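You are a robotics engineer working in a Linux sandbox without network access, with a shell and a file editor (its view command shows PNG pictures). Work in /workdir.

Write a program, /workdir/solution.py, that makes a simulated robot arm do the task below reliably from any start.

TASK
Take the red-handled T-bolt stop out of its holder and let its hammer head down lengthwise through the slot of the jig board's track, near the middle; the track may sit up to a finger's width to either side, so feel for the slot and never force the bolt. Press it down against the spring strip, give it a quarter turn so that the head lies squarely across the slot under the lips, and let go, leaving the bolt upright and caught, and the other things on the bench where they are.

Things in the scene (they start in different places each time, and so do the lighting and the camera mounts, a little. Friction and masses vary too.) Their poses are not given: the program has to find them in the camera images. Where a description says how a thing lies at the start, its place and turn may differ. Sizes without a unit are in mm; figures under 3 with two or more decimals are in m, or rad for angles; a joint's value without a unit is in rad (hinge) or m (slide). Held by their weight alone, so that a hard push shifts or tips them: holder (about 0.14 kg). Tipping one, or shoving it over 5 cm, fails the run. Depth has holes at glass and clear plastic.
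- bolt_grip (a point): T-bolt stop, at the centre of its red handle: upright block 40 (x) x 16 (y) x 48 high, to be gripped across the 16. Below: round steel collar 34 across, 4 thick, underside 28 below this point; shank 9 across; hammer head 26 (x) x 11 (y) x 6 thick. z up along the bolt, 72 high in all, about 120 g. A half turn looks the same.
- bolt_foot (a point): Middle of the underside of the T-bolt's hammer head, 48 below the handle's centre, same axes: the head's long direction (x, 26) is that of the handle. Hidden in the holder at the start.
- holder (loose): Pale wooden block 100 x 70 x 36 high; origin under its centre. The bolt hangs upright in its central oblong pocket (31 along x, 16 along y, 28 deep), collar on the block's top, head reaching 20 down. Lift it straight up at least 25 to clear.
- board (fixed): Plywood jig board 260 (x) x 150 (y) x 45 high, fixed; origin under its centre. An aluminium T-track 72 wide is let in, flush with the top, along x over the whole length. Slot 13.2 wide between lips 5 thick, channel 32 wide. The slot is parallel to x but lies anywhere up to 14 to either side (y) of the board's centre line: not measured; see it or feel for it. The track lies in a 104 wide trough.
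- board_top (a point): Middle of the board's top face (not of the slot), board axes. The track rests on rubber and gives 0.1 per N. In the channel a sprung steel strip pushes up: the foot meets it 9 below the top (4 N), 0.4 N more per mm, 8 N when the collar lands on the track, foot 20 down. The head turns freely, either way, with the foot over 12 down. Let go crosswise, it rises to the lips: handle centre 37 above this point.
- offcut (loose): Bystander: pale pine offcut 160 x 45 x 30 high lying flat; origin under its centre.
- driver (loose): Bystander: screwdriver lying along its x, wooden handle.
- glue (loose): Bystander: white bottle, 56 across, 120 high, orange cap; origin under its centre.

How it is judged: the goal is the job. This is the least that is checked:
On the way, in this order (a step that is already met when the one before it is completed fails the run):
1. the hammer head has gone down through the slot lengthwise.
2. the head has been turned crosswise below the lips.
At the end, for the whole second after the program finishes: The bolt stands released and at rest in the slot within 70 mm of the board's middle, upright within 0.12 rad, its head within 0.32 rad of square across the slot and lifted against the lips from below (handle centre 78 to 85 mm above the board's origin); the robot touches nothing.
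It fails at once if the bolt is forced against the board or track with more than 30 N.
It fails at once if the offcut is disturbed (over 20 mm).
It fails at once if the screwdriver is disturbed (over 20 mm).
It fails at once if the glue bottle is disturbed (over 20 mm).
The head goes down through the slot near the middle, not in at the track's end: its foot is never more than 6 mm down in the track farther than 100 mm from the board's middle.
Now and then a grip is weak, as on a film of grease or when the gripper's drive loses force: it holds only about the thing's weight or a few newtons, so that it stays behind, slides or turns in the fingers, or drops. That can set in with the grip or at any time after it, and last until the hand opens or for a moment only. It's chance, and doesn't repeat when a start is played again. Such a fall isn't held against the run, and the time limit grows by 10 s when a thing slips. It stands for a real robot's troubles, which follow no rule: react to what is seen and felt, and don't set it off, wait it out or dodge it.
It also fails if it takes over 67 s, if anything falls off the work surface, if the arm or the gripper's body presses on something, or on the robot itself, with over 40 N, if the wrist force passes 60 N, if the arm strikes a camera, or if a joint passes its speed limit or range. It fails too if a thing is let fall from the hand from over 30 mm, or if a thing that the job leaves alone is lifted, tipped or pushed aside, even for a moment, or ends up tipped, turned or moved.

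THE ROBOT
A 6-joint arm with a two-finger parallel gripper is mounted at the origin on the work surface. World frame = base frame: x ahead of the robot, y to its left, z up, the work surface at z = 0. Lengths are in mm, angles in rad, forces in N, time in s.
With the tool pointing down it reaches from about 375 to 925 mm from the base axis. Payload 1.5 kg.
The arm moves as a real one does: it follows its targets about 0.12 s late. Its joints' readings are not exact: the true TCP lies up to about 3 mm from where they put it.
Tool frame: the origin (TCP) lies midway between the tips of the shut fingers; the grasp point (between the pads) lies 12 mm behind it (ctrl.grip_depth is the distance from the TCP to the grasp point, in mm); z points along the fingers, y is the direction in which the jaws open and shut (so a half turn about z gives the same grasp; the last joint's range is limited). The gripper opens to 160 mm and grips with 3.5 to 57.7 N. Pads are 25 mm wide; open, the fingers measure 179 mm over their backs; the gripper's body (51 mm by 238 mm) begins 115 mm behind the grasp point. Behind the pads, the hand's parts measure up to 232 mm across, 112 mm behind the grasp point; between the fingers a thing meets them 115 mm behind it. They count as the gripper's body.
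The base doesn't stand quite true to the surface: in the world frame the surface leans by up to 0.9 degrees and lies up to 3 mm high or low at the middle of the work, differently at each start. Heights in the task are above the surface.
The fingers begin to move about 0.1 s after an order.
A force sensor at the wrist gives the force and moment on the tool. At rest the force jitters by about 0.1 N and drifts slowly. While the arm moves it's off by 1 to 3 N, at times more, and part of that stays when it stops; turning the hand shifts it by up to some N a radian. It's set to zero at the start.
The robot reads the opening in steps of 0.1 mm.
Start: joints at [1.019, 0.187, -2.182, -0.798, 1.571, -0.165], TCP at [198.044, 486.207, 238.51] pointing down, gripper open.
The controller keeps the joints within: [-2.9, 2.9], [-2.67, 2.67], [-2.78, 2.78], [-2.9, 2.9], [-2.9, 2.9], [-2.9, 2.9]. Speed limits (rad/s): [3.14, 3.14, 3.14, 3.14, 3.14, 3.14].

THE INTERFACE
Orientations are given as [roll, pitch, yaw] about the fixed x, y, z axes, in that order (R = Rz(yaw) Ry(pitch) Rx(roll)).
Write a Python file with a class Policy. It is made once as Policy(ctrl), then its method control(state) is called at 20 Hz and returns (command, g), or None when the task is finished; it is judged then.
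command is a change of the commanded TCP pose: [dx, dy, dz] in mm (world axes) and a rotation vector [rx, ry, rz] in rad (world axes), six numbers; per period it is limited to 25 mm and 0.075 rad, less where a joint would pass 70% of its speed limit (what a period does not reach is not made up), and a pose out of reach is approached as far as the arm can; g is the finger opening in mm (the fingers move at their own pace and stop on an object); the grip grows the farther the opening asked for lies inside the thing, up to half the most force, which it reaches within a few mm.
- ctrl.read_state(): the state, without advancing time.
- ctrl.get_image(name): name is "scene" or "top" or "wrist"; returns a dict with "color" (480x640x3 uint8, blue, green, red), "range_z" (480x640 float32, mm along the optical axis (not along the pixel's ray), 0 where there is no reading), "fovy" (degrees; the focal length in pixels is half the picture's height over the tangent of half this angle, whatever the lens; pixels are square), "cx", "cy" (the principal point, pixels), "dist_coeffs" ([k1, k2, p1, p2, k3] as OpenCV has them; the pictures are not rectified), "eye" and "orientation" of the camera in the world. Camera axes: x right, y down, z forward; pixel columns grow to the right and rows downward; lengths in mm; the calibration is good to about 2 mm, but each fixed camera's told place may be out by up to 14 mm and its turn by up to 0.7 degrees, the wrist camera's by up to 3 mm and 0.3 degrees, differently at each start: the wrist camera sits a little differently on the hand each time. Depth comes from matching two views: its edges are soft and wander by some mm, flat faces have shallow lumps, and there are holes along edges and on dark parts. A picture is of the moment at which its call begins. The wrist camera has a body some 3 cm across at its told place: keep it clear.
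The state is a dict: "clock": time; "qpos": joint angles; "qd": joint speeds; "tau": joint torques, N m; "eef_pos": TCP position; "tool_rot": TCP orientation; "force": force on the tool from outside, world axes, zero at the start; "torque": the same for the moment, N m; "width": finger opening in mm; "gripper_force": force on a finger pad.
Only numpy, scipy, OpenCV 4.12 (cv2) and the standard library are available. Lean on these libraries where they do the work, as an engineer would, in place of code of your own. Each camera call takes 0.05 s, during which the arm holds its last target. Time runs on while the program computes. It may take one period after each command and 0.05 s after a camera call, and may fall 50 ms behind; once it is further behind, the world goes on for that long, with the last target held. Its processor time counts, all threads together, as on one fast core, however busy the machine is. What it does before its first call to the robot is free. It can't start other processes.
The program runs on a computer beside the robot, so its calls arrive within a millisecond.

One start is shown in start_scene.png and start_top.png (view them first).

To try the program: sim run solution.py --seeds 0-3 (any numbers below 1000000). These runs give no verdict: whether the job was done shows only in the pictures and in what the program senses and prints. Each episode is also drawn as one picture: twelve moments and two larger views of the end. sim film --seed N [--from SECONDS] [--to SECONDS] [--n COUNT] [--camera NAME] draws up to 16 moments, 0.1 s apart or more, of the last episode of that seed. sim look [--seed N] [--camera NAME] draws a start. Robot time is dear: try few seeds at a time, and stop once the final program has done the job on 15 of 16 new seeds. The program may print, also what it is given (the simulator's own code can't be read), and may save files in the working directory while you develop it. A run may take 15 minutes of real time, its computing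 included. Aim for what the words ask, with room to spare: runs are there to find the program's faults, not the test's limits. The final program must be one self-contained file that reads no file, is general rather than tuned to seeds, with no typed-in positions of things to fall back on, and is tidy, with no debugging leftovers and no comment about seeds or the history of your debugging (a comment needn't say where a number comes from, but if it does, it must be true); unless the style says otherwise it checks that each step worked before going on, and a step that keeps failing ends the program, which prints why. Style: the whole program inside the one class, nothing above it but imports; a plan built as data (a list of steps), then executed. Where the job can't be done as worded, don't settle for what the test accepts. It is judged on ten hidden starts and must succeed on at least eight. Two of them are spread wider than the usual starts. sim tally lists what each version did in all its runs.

```bash
cd /workdir; ls -la; sim --help; nproc; python3 -V
```

View /workdir/start_scene.png

View /workdir/start_top.png

```text
total 792
drwxr-xr-x  3 agent agent   4096 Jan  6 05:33 .
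drwxr-xr-x 23 root  root    4096 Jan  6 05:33 ..
drwxr-xr-x  2 agent agent   4096 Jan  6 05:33 pics
-rw-r--r--  1 agent agent 399378 Jan  1  1970 start_scene.png
-rw-r--r--  1 agent agent 396741 Jan  1  1970 start_top.png
usage: sim [-h] {run,look,film,tally} ...

positional arguments:
  {run,look,film,tally}

options:
  -h, --help            show this help message and exit
4
Python 3.13.15
```

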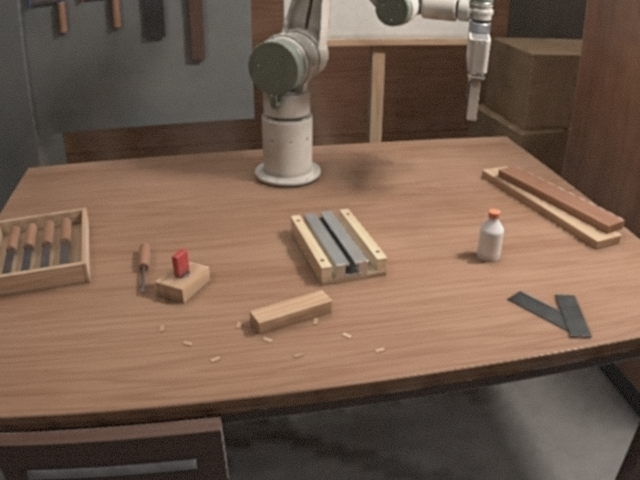

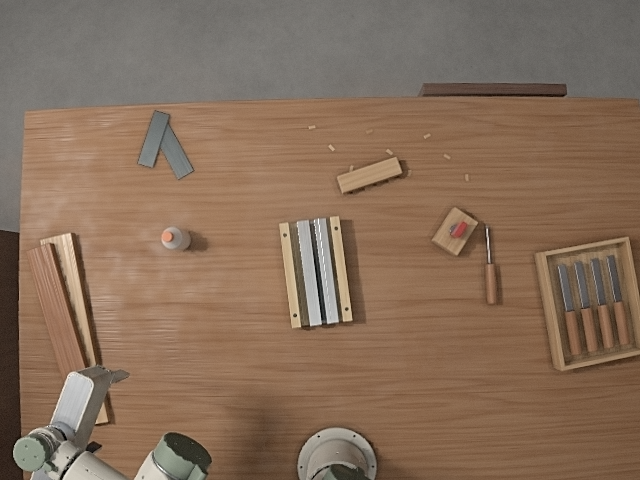

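```bash
cd /workdir; for c in run look film tally; do sim $c --help; done; ls pics; python3 -c "import matplotlib; print('mpl')"; for s in 1 2 3 4 5 6; do sim look --seed $s --camera top; done; sim look --seed 1 --camera wrist
```

```text
usage: sim run [-h] [--seeds SEEDS] [--film] program

positional arguments:
  program

options:
  -h, --help     show this help message and exit
  --seeds SEEDS
  --film
usage: sim look [-h] [--seed SEED] [--camera CAMERA]

options:
  -h, --help       show this help message and exit
  --seed SEED
  --camera CAMERA
usage: sim film [-h] [--seed SEED] [--from START] [--to STOP] [--n N]
                [--camera CAMERA]

options:
  -h, --help       show this help message and exit
  --seed SEED
  --from START
  --to STOP
  --n N
  --camera CAMERA
usage: sim tally [-h] [program]

positional arguments:
  program

options:
  -h, --help  show this help message and exit
picture: /workdir/pics/look_1.png
picture: /workdir/pics/look_2.png
picture: /workdir/pics/look_3.png
picture: /workdir/pics/look_4.png
picture: /workdir/pics/look_5.png
picture: /workdir/pics/look_6.png
picture: /workdir/pics/look_7.png
Traceback (most recent call last):
  File "<string>", line 1, in <module>
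    import matplotlib; print('mpl')
    ^^^^^^^^^^^^^^^^^
ModuleNotFoundError: No module named 'matplotlib'
```

```bash
cd /workdir; python3 -c "
import cv2,numpy as np
im=[cv2.imread(f'pics/look_{i}.png') for i in range(1,7)]
print(im[0].shape)
cv2.imwrite('m.png',np.vstack([np.hstack(im[:3]),np.hstack(im[3:])]))"
```

View /workdir/m.png

View /workdir/pics/look_7.png

```text
(480, 640, 3)
```

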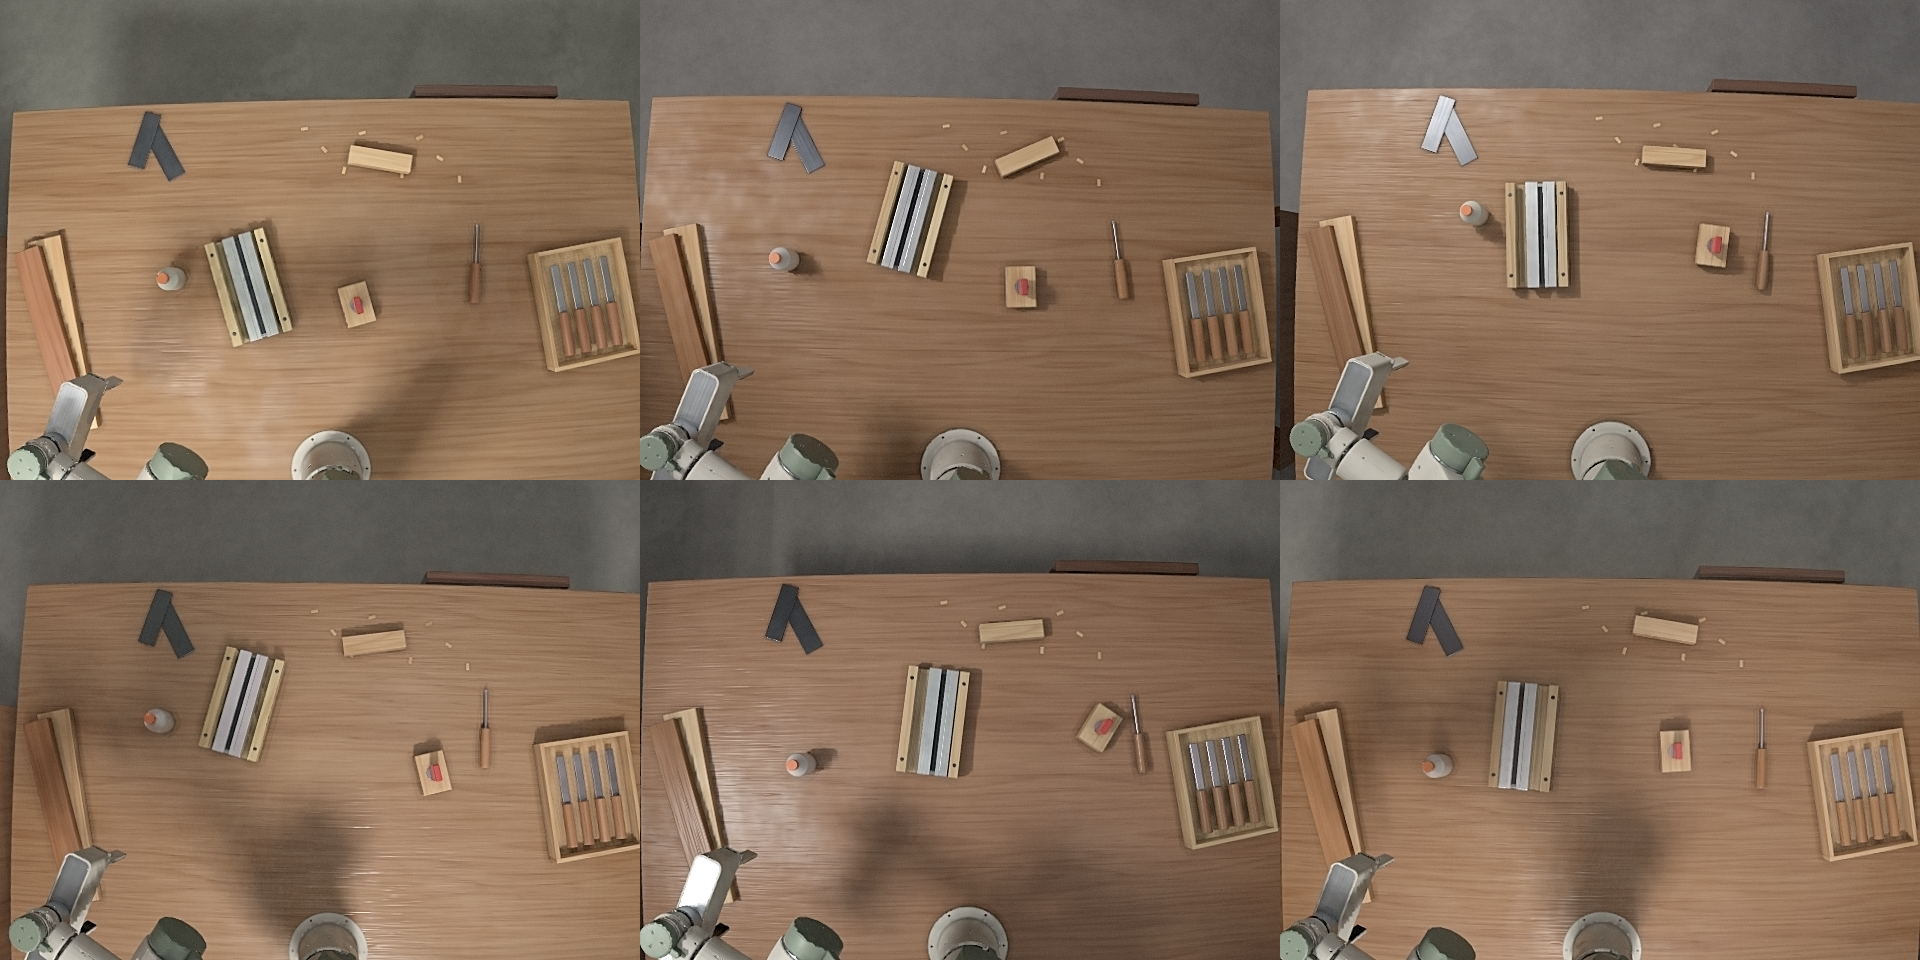

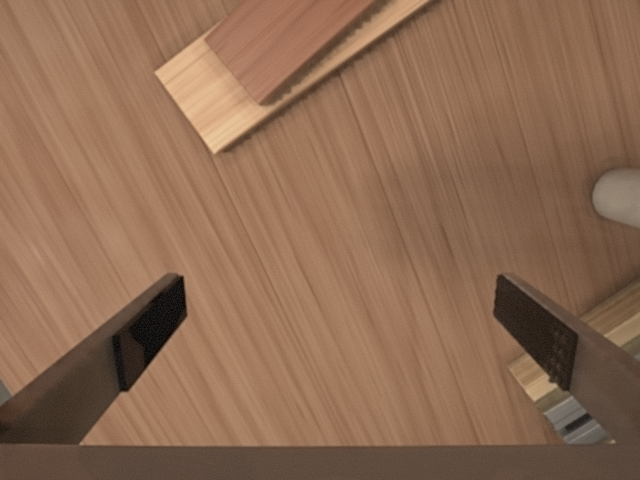

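```bash
cd /workdir; mkdir -p d; cat > p0.py <<'E'
import numpy as np, pickle, time
class Policy:
    def __init__(s,ctrl):
        s.c=ctrl
    def control(s,st):
        d={n:s.c.get_image(n) for n in ('top','scene','wrist')}
        d['st']=st
        print(st, s.c.grip_depth, [a for a in dir(s.c) if a[0]!='_'])
        for n in ('top','scene','wrist'): print(n,{k:v for k,v in d[n].items() if k not in('color','range_z')})
        pickle.dump(d,open('d/s_%d.pkl'%(time.time()*1000),'wb'))
        return None
E
sim run p0.py --seeds 0-3; ls d
```

```text
seed 0: ran (1.45 s)
  peaks (forces smoothed over 0.04 s; joint_speed as a share of its limit): {'wrist_N': 0.12, 'joint_speed': 0.0}
  printed:
    {'clock': 0.0, 'qpos': array([ 1.01880472,  0.18706583, -2.18964146, -0.79190053,  1.57088284,
           -0.16520417]), 'qd': array([ 1.76992329e-04,  4.91310455e-05, -1.64744560e-03, -1.26236515e-04,
           -1.60606542e-03,  2.32726202e-04]), 'tau': array([-1.70046912e-01, -3.49199039e+01,  1.95787648e+01, -4.98386554e+00,
           -1.77020179e-02,  1.55679879e-03]), 'eef_pos': array([194.97191207, 481.26717539, 233.7339764 ]), 'tool_rot': array([-3.13920311,  0.01380544,  1.18402478]), 'force': array([0., 0., 0.]), 'torque': array([-7.85358480e-05, -1.10502447e-03,  6.68440795e-04]), 'gripper_force': 0.0, 'width': 160.00799999999998} 11.5 ['MotionError', 'get_image', 'grip_depth', 'read_state']
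    top {'fovy': 49.166300033963395, 'cx': 316.4433891214623, 'cy': 240.01958749262272, 'dist_coeffs': array([-0.12304148,  0.        ,  0.        ,  0.        ,  0.        ]), 'eye': array([ 494.6650443 ,   10.70119781, 1311.52320904]), 'orientation': array([-3.07577422,  0.00709903, -1.58384012])}
    scene {'fovy': 42.3765559228293, 'cx': 336.73653389938613, 'cy': 231.92014664147567, 'dist_coeffs': array([-0.22197884,  0.        ,  0.        ,  0.        ,  0.        ]), 'eye': array([1723.82015271, -240.28694237,  754.94243742]), 'orientation': array([-2.08598946, -0.01758876,  1.34803971])}
    wrist {'fovy': 61.044662966013306, 'cx': 328.028660782306, 'cy': 240.4119174773581, 'dist_coeffs': array([-0.02174544,  0.        ,  0.        ,  0.        ,  0.        ]), 'eye': array([218.09637552, 558.00358524, 430.96136115]), 'orientation': array([ 2.87991684e+00,  1.20844445e-03, -3.87452946e-01])}
seed 1: ran (1.45 s)
  peaks (forces smoothed over 0.04 s; joint_speed as a share of its limit): {'wrist_N': 0.04, 'joint_speed': 0.0}
  printed:
    {'clock': 0.0, 'qpos': array([ 1.01891701,  0.19245012, -2.18157864, -0.79193407,  1.57095572,
           -0.16519929]), 'qd': array([-0.00034392,  0.00034006, -0.00049759,  0.00077065,  0.001158  ,
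            0.00115407]), 'tau': array([-4.23843099e-01, -3.16547014e+01,  2.17146128e+01, -4.97764560e+00,
           -3.18204713e-02,  3.65088570e-03]), 'eef_pos': array([196.79928406, 484.38308695, 234.4776656 ]), 'tool_rot': array([-3.13957735,  0.01111833,  1.1841266 ]), 'force': array([0., 0., 0.]), 'torque': array([0.01280786, 0.00853808, 0.00482614]), 'gripper_force': 0.0, 'width': 160.00799999999998} 11.5 ['MotionError', 'get_image', 'grip_depth', 'read_state']
    top {'fovy': 49.166300033963395, 'cx': 316.4433891214623, 'cy': 240.01958749262272, 'dist_coeffs': array([-0.12304148,  0.        ,  0.        ,  0.        ,  0.        ]), 'eye': array([ 483.37621398,   36.33258549, 1324.63991919]), 'orientation': array([-3.07819701,  0.00676373, -1.59076203])}
    scene {'fovy': 42.3765559228293, 'cx': 336.73653389938613, 'cy': 231.92014664147567, 'dist_coeffs': array([-0.22197884,  0.        ,  0.        ,  0.        ,  0.        ]), 'eye': array([1738.57736813, -252.47479544,  694.33708257]), 'orientation': array([-2.059431  , -0.00837031,  1.33073925])}
    wrist {'fovy': 61.044662966013306, 'cx': 328.028660782306, 'cy': 240.4119174773581, 'dist_coeffs': array([-0.02174544,  0.        ,  0.        ,  0.        ,  0.        ]), 'eye': array([219.66751523, 560.68212662, 431.98758789]), 'orientation': array([ 2.88275578e+00,  8.00406870e-04, -3.87348092e-01])}
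seed 2: ran (1.45 s)
  peaks (forces smoothed over 0.04 s; joint_speed as a share of its limit): {'wrist_N': 0.07, 'joint_speed': 0.0}
  printed:
    {'clock': 0.0, 'qpos': array([ 1.01878725,  0.18701827, -2.18158015, -0.79186362,  1.57086509,
           -0.16519656]), 'qd': array([-0.00013406, -0.00038419,  0.00063379,  0.00129265,  0.00094388,
           -0.00093377]), 'tau': array([-6.84488041e-02, -3.47183824e+01,  2.15066884e+01, -4.99000574e+00,
           -1.15720334e-02, -2.74794521e-03]), 'eef_pos': array([197.16809052, 484.80676068, 237.26505273]), 'tool_rot': array([-3.14054826,  0.00584632,  1.18398666]), 'force': array([0., 0., 0.]), 'torque': array([-0.00019662,  0.0018607 ,  0.00140314]), 'gripper_force': 0.0, 'width': 160.00799999999998} 11.5 ['MotionError', 'get_image', 'grip_depth', 'read_state']
    top {'fovy': 49.166300033963395, 'cx': 316.4433891214623, 'cy': 240.01958749262272, 'dist_coeffs': array([-0.12304148,  0.        ,  0.        ,  0.        ,  0.        ]), 'eye': array([ 481.83833831,   34.45333889, 1337.20728937]), 'orientation': array([-3.06365538, -0.01133713, -1.55752925])}
    scene {'fovy': 42.3765559228293, 'cx': 336.73653389938613, 'cy': 231.92014664147567, 'dist_coeffs': array([-0.22197884,  0.        ,  0.        ,  0.        ,  0.        ]), 'eye': array([1738.42412066, -228.99513284,  732.48154801]), 'orientation': array([-2.08766756,  0.00382476,  1.3546535 ])}
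    wrist {'fovy': 61.044662966013306, 'cx': 328.028660782306, 'cy': 240.4119174773581, 'dist_coeffs': array([-0.02174544,  0.        ,  0.        ,  0.        ,  0.        ]), 'eye': array([219.4768945 , 560.20691188, 435.18909108]), 'orientation': array([ 2.88803690e+00, -1.65620583e-04, -3.87478315e-01])}
seed 3: ran (1.45 s)
  peaks (forces smoothed over 0.04 s; joint_speed as a share of its limit): {'wrist_N': 0.43, 'joint_speed': 0.0}
  printed:
    {'clock': 0.0, 'qpos': array([ 1.01866039,  0.19245872, -2.18943331, -0.79185779,  1.57074665,
           -0.16519807]), 'qd': array([-0.0006997 , -0.00038061,  0.00202538,  0.00017905,  0.00020995,
           -0.00052131]), 'tau': array([ 4.20738848e-01, -3.21456238e+01,  1.93294889e+01, -5.06094377e+00,
            2.08483132e-02, -6.50779755e-04]), 'eef_pos': array([194.82068524, 480.80935078, 231.05533773]), 'tool_rot': array([-3.13847765,  0.01898414,  1.18388851]), 'force': array([0., 0., 0.]), 'torque': array([-0.01008292,  0.00157926,  0.00768646]), 'gripper_force': 0.0, 'width': 160.00799999999998} 11.5 ['MotionError', 'get_image', 'grip_depth', 'read_state']
    top {'fovy': 49.166300033963395, 'cx': 316.4433891214623, 'cy': 240.01958749262272, 'dist_coeffs': array([-0.12304148,  0.        ,  0.        ,  0.        ,  0.        ]), 'eye': array([ 477.58461343,   26.30697926, 1333.60174841]), 'orientation': array([-3.08275521,  0.00746414, -1.54699577])}
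    scene {'fovy': 42.3765559228293, 'cx': 336.73653389938613, 'cy': 231.92014664147567, 'dist_coeffs': array([-0.22197884,  0.        ,  0.        ,  0.        ,  0.        ]), 'eye': array([1731.15273392, -238.20463172,  748.43638702]), 'orientation': array([-2.10628417e+00,  8.98658424e-04,  1.35307243e+00])}
    wrist {'fovy': 61.044662966013306, 'cx': 328.028660782306, 'cy': 240.4119174773581, 'dist_coeffs': array([-0.02174544,  0.        ,  0.        ,  0.        ,  0.        ]), 'eye': array([218.43940902, 558.37394881, 427.66626098]), 'orientation': array([ 2.87427442e+00,  2.00923589e-03, -3.87608139e-01])}
4 run
s_1799213681414.pkl
s_1799213681452.pkl
s_1799213681465.pkl
s_1799213682171.pkl
```

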